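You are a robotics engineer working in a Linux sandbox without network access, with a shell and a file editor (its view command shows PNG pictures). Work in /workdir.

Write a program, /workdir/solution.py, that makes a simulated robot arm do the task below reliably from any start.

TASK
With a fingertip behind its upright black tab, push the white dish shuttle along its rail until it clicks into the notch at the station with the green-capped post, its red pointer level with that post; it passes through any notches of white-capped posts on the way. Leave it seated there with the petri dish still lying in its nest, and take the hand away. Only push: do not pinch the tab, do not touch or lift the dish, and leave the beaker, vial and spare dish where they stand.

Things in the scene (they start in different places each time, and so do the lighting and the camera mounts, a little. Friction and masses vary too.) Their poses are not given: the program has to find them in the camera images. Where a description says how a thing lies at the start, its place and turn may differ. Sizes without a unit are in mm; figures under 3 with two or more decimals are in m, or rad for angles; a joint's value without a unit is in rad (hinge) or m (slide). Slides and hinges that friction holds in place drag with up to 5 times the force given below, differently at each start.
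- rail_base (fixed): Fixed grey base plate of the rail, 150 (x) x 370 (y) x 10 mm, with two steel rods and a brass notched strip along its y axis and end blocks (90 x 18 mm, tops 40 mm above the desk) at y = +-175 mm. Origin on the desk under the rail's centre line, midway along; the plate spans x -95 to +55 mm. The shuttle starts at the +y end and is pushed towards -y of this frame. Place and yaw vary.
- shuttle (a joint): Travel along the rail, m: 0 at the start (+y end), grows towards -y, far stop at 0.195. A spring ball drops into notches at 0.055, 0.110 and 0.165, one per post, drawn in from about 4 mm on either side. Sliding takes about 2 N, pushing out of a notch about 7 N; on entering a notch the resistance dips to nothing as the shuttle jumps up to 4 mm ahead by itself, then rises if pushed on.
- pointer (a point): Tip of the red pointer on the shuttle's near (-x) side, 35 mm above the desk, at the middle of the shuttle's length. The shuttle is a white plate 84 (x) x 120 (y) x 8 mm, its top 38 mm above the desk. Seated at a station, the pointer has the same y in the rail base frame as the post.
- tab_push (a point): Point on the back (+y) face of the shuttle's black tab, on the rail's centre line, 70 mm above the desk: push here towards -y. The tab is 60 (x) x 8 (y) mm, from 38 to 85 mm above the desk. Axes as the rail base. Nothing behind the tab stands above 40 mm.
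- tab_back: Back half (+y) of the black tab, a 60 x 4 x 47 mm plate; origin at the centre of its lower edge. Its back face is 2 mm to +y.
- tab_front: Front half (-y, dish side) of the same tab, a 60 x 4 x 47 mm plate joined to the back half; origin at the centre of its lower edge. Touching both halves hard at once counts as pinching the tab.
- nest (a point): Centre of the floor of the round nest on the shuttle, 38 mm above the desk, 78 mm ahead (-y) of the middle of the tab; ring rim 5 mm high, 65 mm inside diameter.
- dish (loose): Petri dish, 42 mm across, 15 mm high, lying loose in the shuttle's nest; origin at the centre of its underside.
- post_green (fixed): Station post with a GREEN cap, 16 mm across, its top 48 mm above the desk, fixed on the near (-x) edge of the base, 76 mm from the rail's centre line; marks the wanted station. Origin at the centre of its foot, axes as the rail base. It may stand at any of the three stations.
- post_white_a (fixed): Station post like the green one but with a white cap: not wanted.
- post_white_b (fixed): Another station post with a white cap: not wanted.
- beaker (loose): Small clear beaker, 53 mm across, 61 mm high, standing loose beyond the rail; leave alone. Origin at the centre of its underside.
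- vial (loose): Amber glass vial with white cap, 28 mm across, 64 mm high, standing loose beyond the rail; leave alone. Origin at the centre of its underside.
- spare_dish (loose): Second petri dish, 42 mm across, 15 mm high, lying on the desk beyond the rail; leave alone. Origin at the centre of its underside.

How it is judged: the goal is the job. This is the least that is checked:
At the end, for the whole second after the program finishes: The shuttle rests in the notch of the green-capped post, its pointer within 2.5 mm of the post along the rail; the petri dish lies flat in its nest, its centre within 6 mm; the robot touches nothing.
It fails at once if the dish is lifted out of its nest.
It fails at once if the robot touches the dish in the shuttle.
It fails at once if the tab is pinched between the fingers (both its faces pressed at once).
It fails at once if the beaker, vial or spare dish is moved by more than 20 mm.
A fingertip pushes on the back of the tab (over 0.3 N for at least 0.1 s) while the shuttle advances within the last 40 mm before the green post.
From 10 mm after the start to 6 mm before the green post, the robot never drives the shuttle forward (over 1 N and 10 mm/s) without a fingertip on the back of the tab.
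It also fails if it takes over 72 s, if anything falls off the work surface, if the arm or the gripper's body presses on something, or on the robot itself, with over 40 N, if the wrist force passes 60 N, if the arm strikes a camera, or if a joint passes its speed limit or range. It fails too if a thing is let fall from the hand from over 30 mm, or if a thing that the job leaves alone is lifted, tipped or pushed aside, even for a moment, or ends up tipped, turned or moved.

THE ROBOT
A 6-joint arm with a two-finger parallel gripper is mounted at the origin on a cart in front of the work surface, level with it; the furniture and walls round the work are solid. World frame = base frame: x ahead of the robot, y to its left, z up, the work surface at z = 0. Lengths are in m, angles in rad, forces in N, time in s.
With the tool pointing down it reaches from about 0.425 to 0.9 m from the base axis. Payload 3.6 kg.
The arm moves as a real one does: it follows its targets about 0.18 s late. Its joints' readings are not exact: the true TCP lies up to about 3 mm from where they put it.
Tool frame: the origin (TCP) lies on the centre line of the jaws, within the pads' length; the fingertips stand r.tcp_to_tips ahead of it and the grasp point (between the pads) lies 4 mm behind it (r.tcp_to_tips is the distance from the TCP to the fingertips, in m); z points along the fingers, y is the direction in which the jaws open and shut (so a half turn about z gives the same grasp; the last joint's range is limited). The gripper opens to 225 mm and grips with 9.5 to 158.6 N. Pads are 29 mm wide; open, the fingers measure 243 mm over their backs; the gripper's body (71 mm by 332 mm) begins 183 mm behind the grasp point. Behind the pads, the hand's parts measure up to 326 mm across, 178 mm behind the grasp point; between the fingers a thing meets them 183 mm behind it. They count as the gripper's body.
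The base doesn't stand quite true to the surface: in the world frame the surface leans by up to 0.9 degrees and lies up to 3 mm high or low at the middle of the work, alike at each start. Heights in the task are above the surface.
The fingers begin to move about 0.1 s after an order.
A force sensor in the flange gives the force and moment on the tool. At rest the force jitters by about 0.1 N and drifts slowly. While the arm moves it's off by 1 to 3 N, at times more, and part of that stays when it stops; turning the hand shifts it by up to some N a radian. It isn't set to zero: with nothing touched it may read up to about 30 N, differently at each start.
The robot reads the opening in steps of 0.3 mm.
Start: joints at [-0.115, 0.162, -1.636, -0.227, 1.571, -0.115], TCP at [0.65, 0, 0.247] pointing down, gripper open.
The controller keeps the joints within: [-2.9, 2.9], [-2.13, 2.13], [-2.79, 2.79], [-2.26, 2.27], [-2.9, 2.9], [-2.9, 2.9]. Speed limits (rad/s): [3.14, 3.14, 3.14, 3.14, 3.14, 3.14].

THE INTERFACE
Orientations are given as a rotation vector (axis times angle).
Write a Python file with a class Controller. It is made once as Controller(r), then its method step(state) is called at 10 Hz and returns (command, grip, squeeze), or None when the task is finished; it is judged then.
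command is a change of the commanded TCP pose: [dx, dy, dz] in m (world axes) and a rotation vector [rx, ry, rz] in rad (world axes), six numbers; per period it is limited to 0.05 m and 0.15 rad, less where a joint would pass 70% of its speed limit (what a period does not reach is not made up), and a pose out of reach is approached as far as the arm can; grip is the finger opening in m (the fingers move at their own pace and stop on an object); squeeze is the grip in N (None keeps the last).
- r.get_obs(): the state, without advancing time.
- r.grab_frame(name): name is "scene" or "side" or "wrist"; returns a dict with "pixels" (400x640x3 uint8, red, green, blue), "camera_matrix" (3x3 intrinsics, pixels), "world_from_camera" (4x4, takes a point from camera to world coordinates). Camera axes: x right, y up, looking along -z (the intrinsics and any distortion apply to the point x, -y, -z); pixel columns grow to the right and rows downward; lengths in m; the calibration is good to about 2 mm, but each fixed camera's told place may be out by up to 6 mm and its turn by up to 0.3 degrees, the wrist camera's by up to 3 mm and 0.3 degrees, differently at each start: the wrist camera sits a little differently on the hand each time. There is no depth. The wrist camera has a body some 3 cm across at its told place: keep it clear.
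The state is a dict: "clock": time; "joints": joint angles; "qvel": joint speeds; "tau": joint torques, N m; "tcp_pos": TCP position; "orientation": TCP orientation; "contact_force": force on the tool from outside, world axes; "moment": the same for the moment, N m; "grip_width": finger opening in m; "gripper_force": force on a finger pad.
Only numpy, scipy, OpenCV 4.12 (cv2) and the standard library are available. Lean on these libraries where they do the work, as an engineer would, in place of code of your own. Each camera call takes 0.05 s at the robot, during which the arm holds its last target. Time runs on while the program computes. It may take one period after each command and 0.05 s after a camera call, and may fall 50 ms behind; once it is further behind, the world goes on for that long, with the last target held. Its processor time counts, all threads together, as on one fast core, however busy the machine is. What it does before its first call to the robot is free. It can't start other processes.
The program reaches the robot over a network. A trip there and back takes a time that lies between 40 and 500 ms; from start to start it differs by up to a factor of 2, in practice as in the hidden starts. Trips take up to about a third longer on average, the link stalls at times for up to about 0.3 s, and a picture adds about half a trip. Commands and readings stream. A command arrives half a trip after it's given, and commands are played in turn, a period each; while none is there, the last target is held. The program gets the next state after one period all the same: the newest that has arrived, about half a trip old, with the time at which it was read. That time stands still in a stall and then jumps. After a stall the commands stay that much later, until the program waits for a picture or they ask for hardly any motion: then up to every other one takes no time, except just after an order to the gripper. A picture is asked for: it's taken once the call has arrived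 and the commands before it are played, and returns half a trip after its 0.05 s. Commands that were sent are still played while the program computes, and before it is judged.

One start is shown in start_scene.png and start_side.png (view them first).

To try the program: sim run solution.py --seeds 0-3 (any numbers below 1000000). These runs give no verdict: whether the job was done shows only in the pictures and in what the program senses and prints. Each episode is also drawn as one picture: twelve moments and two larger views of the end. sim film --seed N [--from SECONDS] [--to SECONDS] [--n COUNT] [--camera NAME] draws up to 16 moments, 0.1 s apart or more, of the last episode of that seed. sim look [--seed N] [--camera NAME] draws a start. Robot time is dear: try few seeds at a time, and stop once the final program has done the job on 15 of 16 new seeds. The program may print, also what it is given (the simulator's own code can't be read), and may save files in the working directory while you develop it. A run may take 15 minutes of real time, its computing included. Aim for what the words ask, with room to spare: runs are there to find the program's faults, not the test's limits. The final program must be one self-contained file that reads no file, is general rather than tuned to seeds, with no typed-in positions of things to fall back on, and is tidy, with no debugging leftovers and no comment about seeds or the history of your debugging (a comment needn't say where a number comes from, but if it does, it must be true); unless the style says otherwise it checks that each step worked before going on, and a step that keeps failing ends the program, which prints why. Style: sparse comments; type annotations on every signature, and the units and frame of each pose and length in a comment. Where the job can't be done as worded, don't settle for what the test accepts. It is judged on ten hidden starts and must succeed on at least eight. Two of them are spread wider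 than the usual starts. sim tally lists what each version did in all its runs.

View /workdir/start_scene.png

View /workdir/start_side.png

```bash
cd /workdir; ls -la; sim --help; sim run --help; sim look --help; sim film --help; nproc; python3 -V
```

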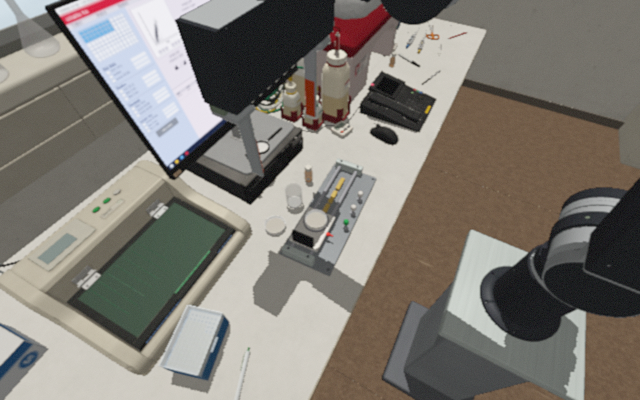

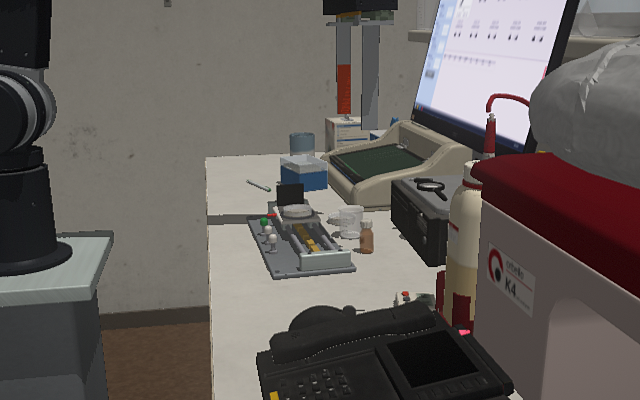

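```text
total 748
drwxr-xr-x  3 agent agent   4096 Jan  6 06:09 .
drwxr-xr-x 23 root  root    4096 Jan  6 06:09 ..
drwxr-xr-x  2 agent agent   4096 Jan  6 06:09 pics
-rw-r--r--  1 agent agent 418373 Jan  1  1970 start_scene.png
-rw-r--r--  1 agent agent 329562 Jan  1  1970 start_side.png
usage: sim [-h] {run,look,film,tally} ...

positional arguments:
  {run,look,film,tally}

options:
  -h, --help            show this help message and exit
usage: sim run [-h] [--seeds SEEDS] [--film] program

positional arguments:
  program

options:
  -h, --help     show this help message and exit
  --seeds SEEDS
  --film
usage: sim look [-h] [--seed SEED] [--camera CAMERA]

options:
  -h, --help       show this help message and exit
  --seed SEED
  --camera CAMERA
usage: sim film [-h] [--seed SEED] [--from START] [--to STOP] [--n N]
                [--camera CAMERA]

options:
  -h, --help       show this help message and exit
  --seed SEED
  --from START
  --to STOP
  --n N
  --camera CAMERA
4
Python 3.13.15
```

```bash
cd /workdir; sim look --seed 0 --camera wrist; sim look --seed 1 --camera wrist; sim look --seed 1; ls pics; sim tally
```

```text
picture: /workdir/pics/look_1.png
picture: /workdir/pics/look_2.png
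picture: /workdir/pics/look_3.png
look_1.png
look_2.png
look_3.png
no runs yet
```

View /workdir/pics/look_1.png

View /workdir/pics/look_2.png

View /workdir/pics/look_3.png

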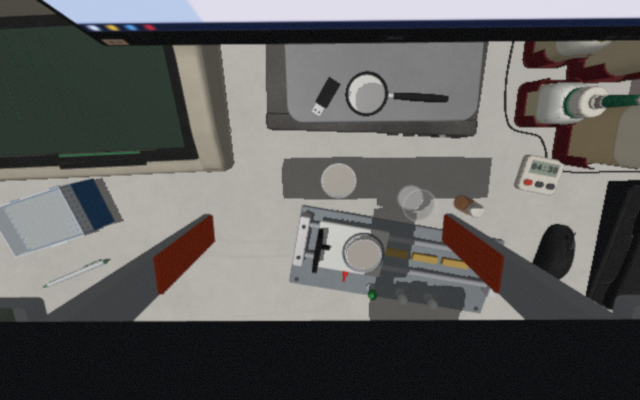

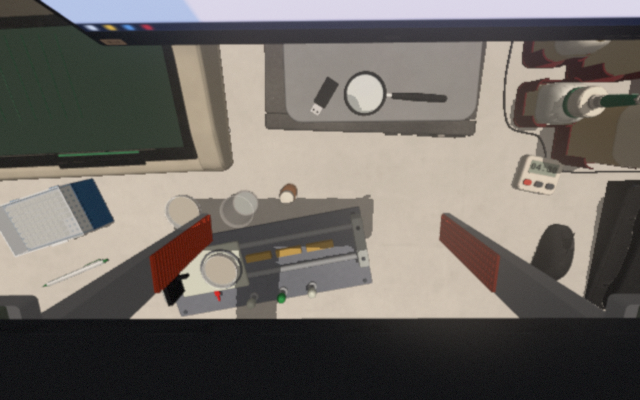

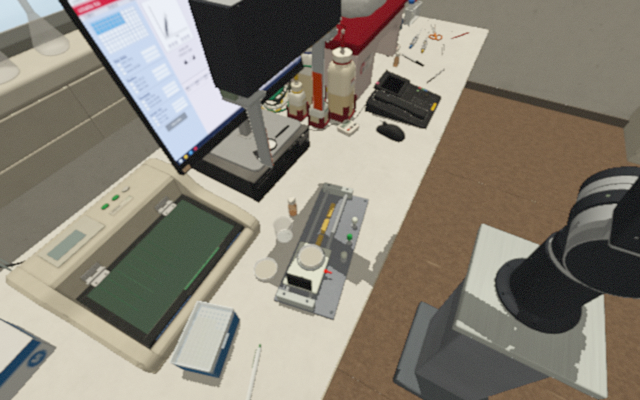

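```bash
cd /workdir; for s in 2 3 4 5 6 7 8 9 10 11 12 13; do sim look --seed $s --camera wrist; done >/dev/null; python3 -c "
import cv2,numpy as np
im=[cv2.imread(f'pics/look_{i}.png')[100:340] for i in range(4,16)]
cv2.imwrite('m.png',np.vstack([np.hstack(im[i:i+3]) for i in range(0,12,3)]))"
```

View /workdir/m.png

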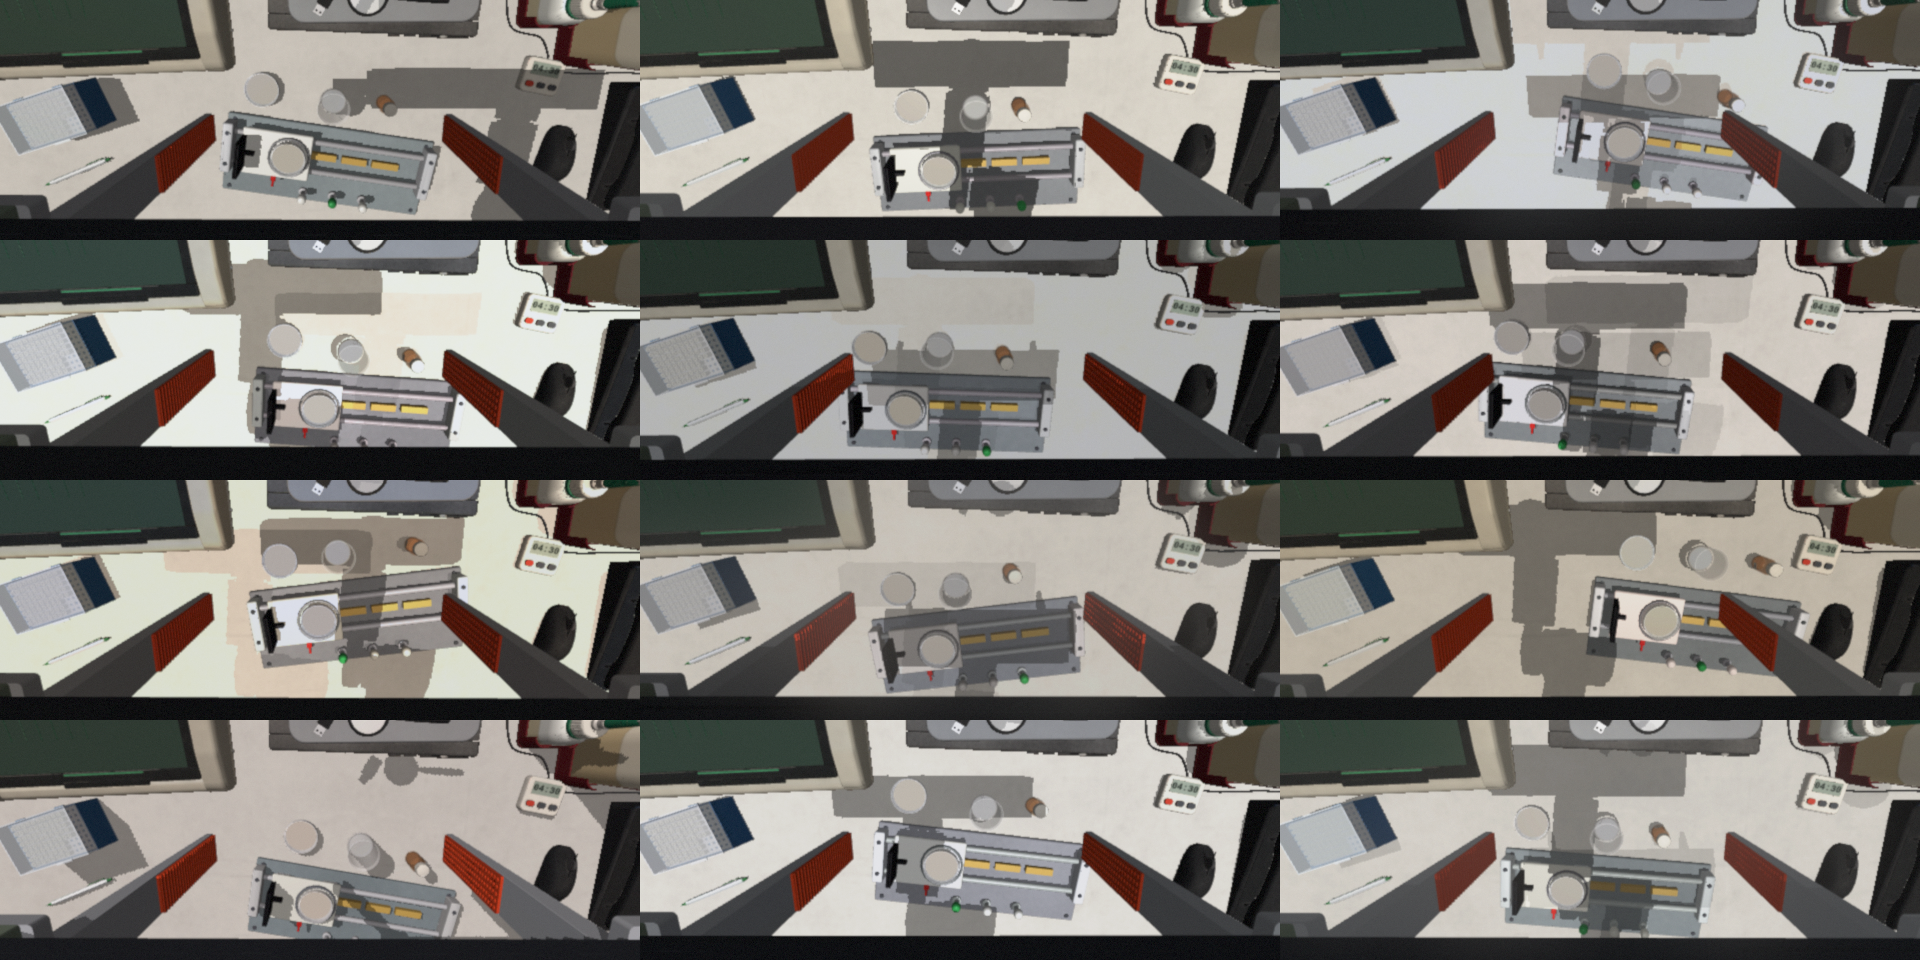

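```bash
cd /workdir; mkdir -p d; cat > probe.py <<'E'
import numpy as np, pickle, time
from scipy.spatial.transform import Rotation as R
class Controller:
    def __init__(s,r):
        s.r=r; s.g=s.run(); s.fr=[]; s.cmd=None
    def step(s,st):
        s.st=st
        return next(s.g,None)
    def snap(s,n):
        f=s.r.grab_frame(n); f['st']=s.r.get_obs(); f['name']=n; s.fr.append(f)
    def go(s,p,grip,n=12):
        d=(np.array(p)-s.cmd)/n; s.cmd=np.array(p)
        for i in range(n): yield (np.r_[d,0,0,0],grip,None)
        for i in range(8): yield (np.zeros(6),grip,None)
    def run(s):
        np.set_printoptions(precision=4,suppress=True)
        print(s.st, s.r.tcp_to_tips, [a for a in dir(s.r) if a[0]!='_'])
        s.cmd=np.array(s.st['tcp_pos'])
        for n in ('scene','side','wrist'):
            s.snap(n); print(n,s.fr[-1].keys(),s.fr[-1]['camera_matrix'],s.fr[-1]['world_from_camera'])
        yield from s.go([.56,0,.247],.225); s.snap('wrist')
        yield from s.go([.52,0,.14],.225); s.snap('wrist')
        yield from s.go([.52,0.05,.14],0); s.snap('wrist');s.snap('side');s.snap('scene')
        print(s.st)
        pickle.dump(s.fr,open('d/probe.pkl','wb'))
E
sim run probe.py --seeds 2
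python3 -c "
import cv2,numpy as np,pickle
F=pickle.load(open('d/probe.pkl','rb'))
im=[f['pixels'][...,::-1] for f in F[2:]]
cv2.imwrite('m.png',np.vstack([np.hstack(im[i:i+3]) for i in range(0,6,3)]))"
```

View /workdir/m.png

```text
seed 2: ran (9.72 s)
  peaks (forces smoothed over 0.04 s; joint_speed as a share of its limit): {'wrist_N': 2.69, 'joint_speed': 0.1}
  printed:
    {'clock': 0.0, 'joints': array([-0.1153,  0.1619, -1.6363, -0.2264,  1.5708, -0.1153]), 'qvel': array([-0.0004, -0.0007,  0.0002,  0.0004,  0.0007, -0.0013]), 'tau': array([ -0.0585, -60.4391,  40.6463, -11.0105,  -0.014 ,  -0.0045]), 'tcp_pos': array([0.6497, 0.0001, 0.246 ]), 'orientation': array([-3.1415, -0.    ,  0.0015]), 'contact_force': array([ -0.5111,  -4.8311, -19.0113]), 'moment': array([ 0.3284, -0.0343,  0.002 ]), 'gripper_force': 0.0, 'grip_width': 0.224924} 0.008 ['Unreachable', 'get_obs', 'grab_frame', 'tcp_to_tips']
    scene dict_keys(['pixels', 'camera_matrix', 'world_from_camera', 'st', 'name']) [[309.2107   0.     322.0834]
     [  0.     309.2107 199.6523]
     [  0.       0.       1.    ]] [[-0.89    0.3473 -0.2953  0.2836]
     [-0.4557 -0.6963  0.5545  0.4729]
     [-0.013   0.6281  0.778   0.7251]
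     [ 0.      0.      0.      1.    ]]
    side dict_keys(['pixels', 'camera_matrix', 'world_from_camera', 'st', 'name']) [[663.5184   0.     311.3649]
     [  0.     663.5184 207.7564]
     [  0.       0.       1.    ]] [[ 0.9899  0.039  -0.136   0.3708]
     [-0.1414  0.2538 -0.9569 -1.2474]
     [-0.0028  0.9665  0.2568  0.4295]
     [ 0.      0.      0.      1.    ]]
    wrist dict_keys(['pixels', 'camera_matrix', 'world_from_camera', 'st', 'name']) [[310.4562   0.     327.1941]
     [  0.     310.4562 200.1093]
     [  0.       0.       1.    ]] [[-0.0001  0.9736  0.2284  0.745 ]
     [-1.     -0.0001 -0.     -0.    ]
     [-0.     -0.2284  0.9736  0.5316]
     [ 0.      0.      0.      1.    ]]
    {'clock': 7.4083, 'joints': array([-0.0479, -0.0275, -2.1786, -0.58  ,  1.5708, -0.0479]), 'qvel': array([-0.0009, -0.0007,  0.002 ,  0.0004,  0.0013, -0.0001]), 'tau': array([ 13.0136,  -8.8149,  53.2607, -18.8674,  -0.0381,   1.8417]), 'tcp_pos': array([0.5201, 0.0499, 0.1404]), 'orientation': array([ 3.1416, -0.0001, -0.0006]), 'contact_force': array([ -1.0189,  -5.0129, -18.6435]), 'moment': array([ 0.3136, -0.0621, -0.0084]), 'gripper_force': 0.0, 'grip_width': 0.001662}
seed 2 drawn, picture: /workdir/pics/film_1_2.png
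1 run
```

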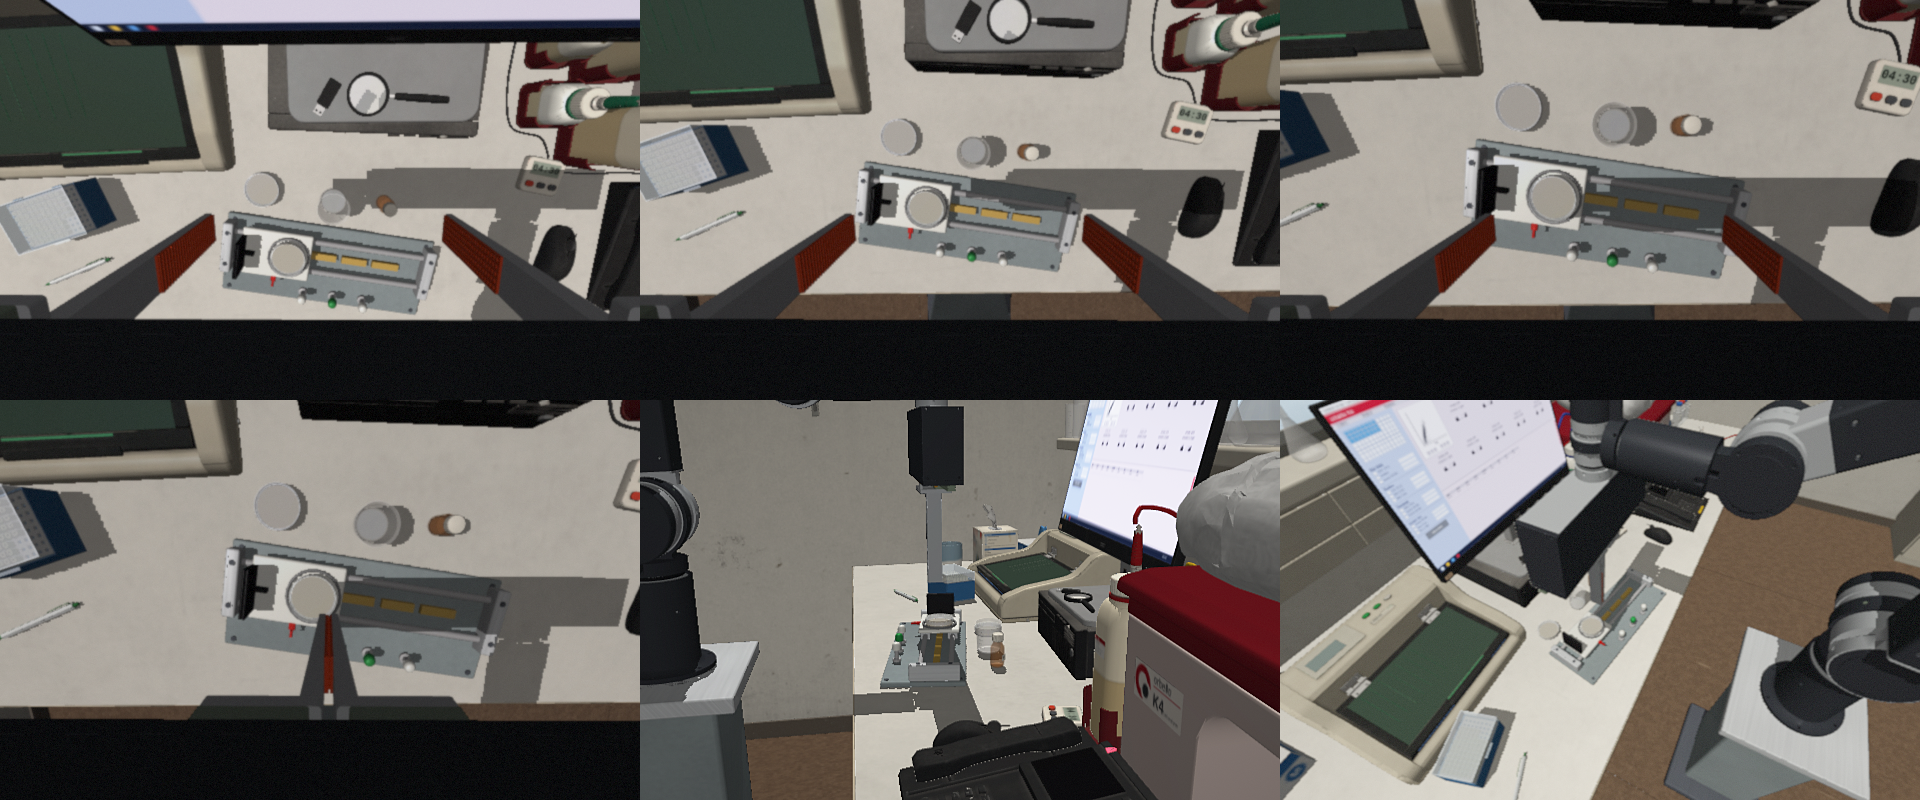

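```bash
cd /workdir; python3 -c "
import cv2,numpy as np,pickle
F=pickle.load(open('d/probe.pkl','rb'))
a=cv2.resize(F[5]['pixels'][120:330,200:530,::-1],None,fx=4,fy=4,interpolation=cv2.INTER_CUBIC)
b=cv2.resize(F[6]['pixels'][70:300,130:460,::-1],None,fx=4,fy=4,interpolation=cv2.INTER_CUBIC)
cv2.imwrite('m.png',np.vstack([a,b]))
for f in F[2:6]: print(f['world_from_camera'][:3,3],f['st']['tcp_pos'],f['st']['clock'])
"
```

View /workdir/m.png

View /workdir/pics/film_1_2.png

```text
[ 7.44966628e-01 -4.62806190e-05  5.31621681e-01] [6.49751278e-01 5.24104970e-05 2.46032316e-01] 0.8
[ 6.55427807e-01 -1.38229100e-04  5.33797294e-01] [ 5.60972986e-01 -1.49170121e-04  2.47931257e-01] 3.1167
[ 6.15252109e-01 -1.09532787e-04  4.26283416e-01] [ 5.20345419e-01 -4.56818060e-05  1.40559151e-01] 5.4167
[0.61520504 0.04987004 0.42611006] [0.52018824 0.04993309 0.14043041] 7.7417
```

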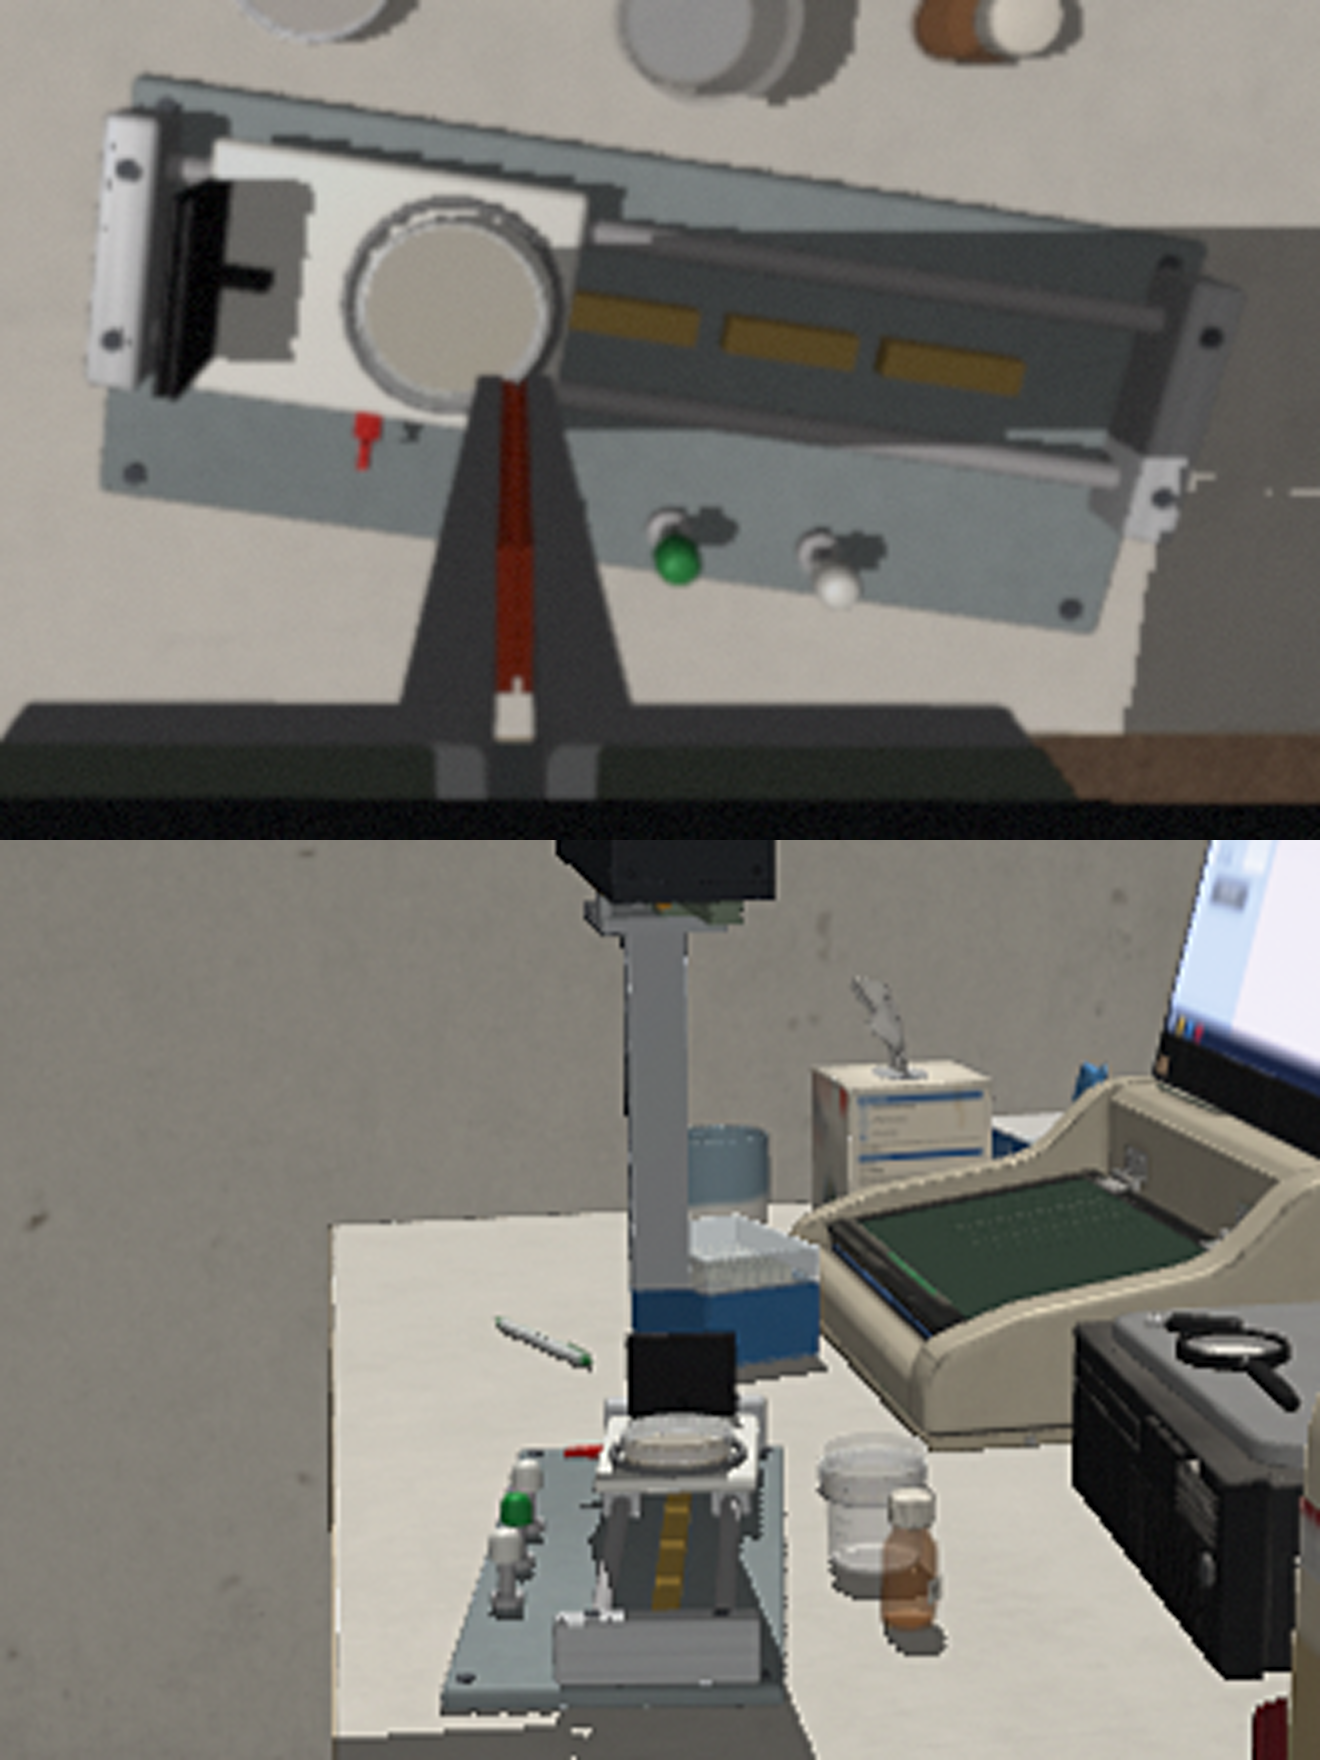

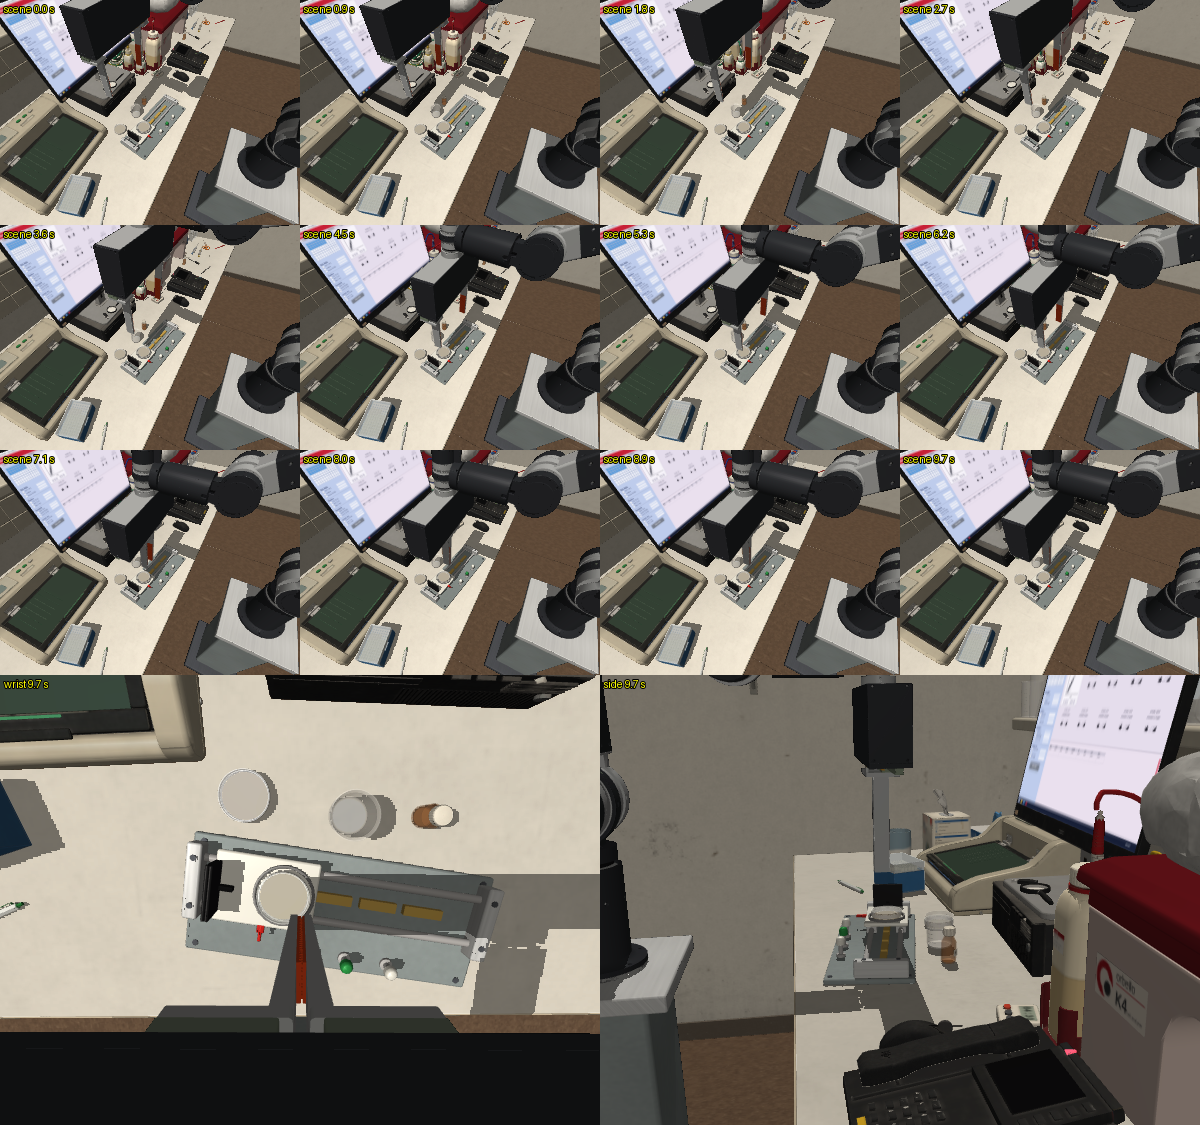

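```bash
cd /workdir; cat > meas.py <<'E'
import cv2,numpy as np,pickle
np.set_printoptions(precision=4,suppress=True)
F=pickle.load(open('d/probe.pkl','rb'))
def ray(f,uv):
    K=f['camera_matrix'];T=f['world_from_camera']
    d=np.array([(uv[0]-K[0,2])/K[0,0],-(uv[1]-K[1,2])/K[1,1],-1]); d=T[:3,:3]@d
    return T[:3,3],d/np.linalg.norm(d)
def at(f,uv,z):
    o,d=ray(f,uv); return o+d*(z-o[2])/d[2]
for f in F[2:6]:
    im=cv2.GaussianBlur(f['pixels'].astype(np.float32),(0,0),.6)+4; r,g,b=im.transpose(2,0,1); s=im.sum(2)
    print()
    for n,m,z in (('red',(r-np.maximum(g,b))/s>.2,.035),('green',(g-np.maximum(r,b))/s>.12,.042),('brass',((np.minimum(r,g)-b)/s>.13)&(r>g),.015)):
        k,l,st,c=cv2.connectedComponentsWithStats(m.astype(np.uint8))
        for i in range(1,k):
            p=at(f,c[i],z)
            if st[i,4]>8 and abs(p[0]-.5)<.2 and abs(p[1])<.3: print(n,st[i,4],c[i],p,f['pixels'][l==i].mean(0))
f=F[5];yaw=np.radians(-8.5)
out=[]
for z in (.01,.038):
    X,Y=np.meshgrid(np.arange(.62,.38,-.0003),np.arange(.21,-.21,-.0003),indexing='ij')
    P=np.stack([X,Y,X*0+z,X*0+1],-1)@np.linalg.inv(f['world_from_camera']).T;K=f['camera_matrix']
    u=K[0,2]+K[0,0]*P[...,0]/-P[...,2];v=K[1,2]+K[0,0]*P[...,1]/P[...,2]
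    out.append(cv2.remap(f['pixels'][...,::-1],u.astype('f4'),v.astype('f4'),cv2.INTER_CUBIC))
cv2.imwrite('m.png',np.vstack(out))
E
python3 meas.py
```

View /workdir/m.png

```text

red 2052 [182.9532 252.652 ] [0.5361 0.2468 0.035 ] [78.4922 24.9396 12.3499]
red 1997 [474.0265 253.3881] [ 0.5347 -0.2514  0.035 ] [69.9174 22.1157 10.8773]
red 28 [272.3929 280.25  ] [0.4845 0.0958 0.035 ] [167.1786  54.3571  52.1071]
green 53 [331.6604 302.9057] [ 0.4446 -0.0079  0.042 ] [ 45.8679 107.9623  59.1132]
brass 156 [323.3077 256.2115] [0.5209 0.0069 0.015 ] [152.4487 124.109   66.7564]
brass 149 [353.5369 260.8993] [ 0.5119 -0.0472  0.015 ] [171.8591 139.4497  75.2282]
brass 163 [384.3497 265.3129] [ 0.5033 -0.1028  0.015 ] [169.6258 138.0613  73.7791]

red 2053 [182.9795 252.6288] [0.4474 0.2472 0.035 ] [75.1797 23.5714 11.4827]
red 2005 [474.0948 253.5107] [ 0.4457 -0.2527  0.035 ] [66.7965 20.7202  9.9691]
red 34 [269.8824 231.6765] [0.4852 0.0965 0.035 ] [170.5882  54.8824  52.1176]
green 53 [331.0755 256.283 ] [ 0.4436 -0.0069  0.042 ] [ 44.8679 108.2642  59.0755]
brass 156 [322.7051 208.6346] [0.5201 0.0074 0.015 ] [160.8141 131.3846  71.6731]
brass 157 [353.7325 213.2038] [ 0.512  -0.0463  0.015 ] [170.6115 138.9554  75.2675]
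brass 163 [385.681  218.1227] [ 0.5031 -0.102   0.015 ] [170.773  139.319   75.1166]

red 2063 [183.1222 252.541 ] [0.4514 0.194  0.035 ] [70.5768 21.6728 10.4174]
red 2027 [473.7459 253.1727] [ 0.4505 -0.1977  0.035 ] [62.6872 19.0498  9.1436]
red 61 [253.4754 228.9836] [0.4847 0.0974 0.035 ] [160.3607  50.8525  48.0492]
green 95 [331.7053 259.9158] [ 0.4438 -0.0061  0.042 ] [39.6842 98.8    52.6842]
brass 261 [320.6437 199.4138] [0.5202 0.0088 0.015 ] [86.1648 70.5019 37.3908]
brass 259 [360.2471 205.4633] [ 0.5117 -0.0453  0.015 ] [86.2008 69.888  37.027 ]
brass 280 [400.65   211.5821] [ 0.5031 -0.101   0.015 ] [85.1071 69.45   36.8   ]

red 595 [328.0756 256.1193] [0.4461 0.0487 0.035 ] [75.2605 24.5731 13.4454]
red 56 [291.1964 228.3929] [0.4854 0.0974 0.035 ] [151.0536  44.9821  42.5   ]
green 100 [368.83 259.6 ] [ 0.4441 -0.0055  0.042 ] [37.93 95.65 50.81]
brass 253 [358.3597 199.1897] [0.5204 0.0075 0.015 ] [83.0316 67.6957 35.6403]
brass 266 [396.8459 205.0526] [ 0.5121 -0.0452  0.015 ] [82.2782 66.8383 35.1391]
brass 288 [436.9444 211.2118] [ 0.5034 -0.1007  0.015 ] [81.1771 66.0035 34.4896]
```

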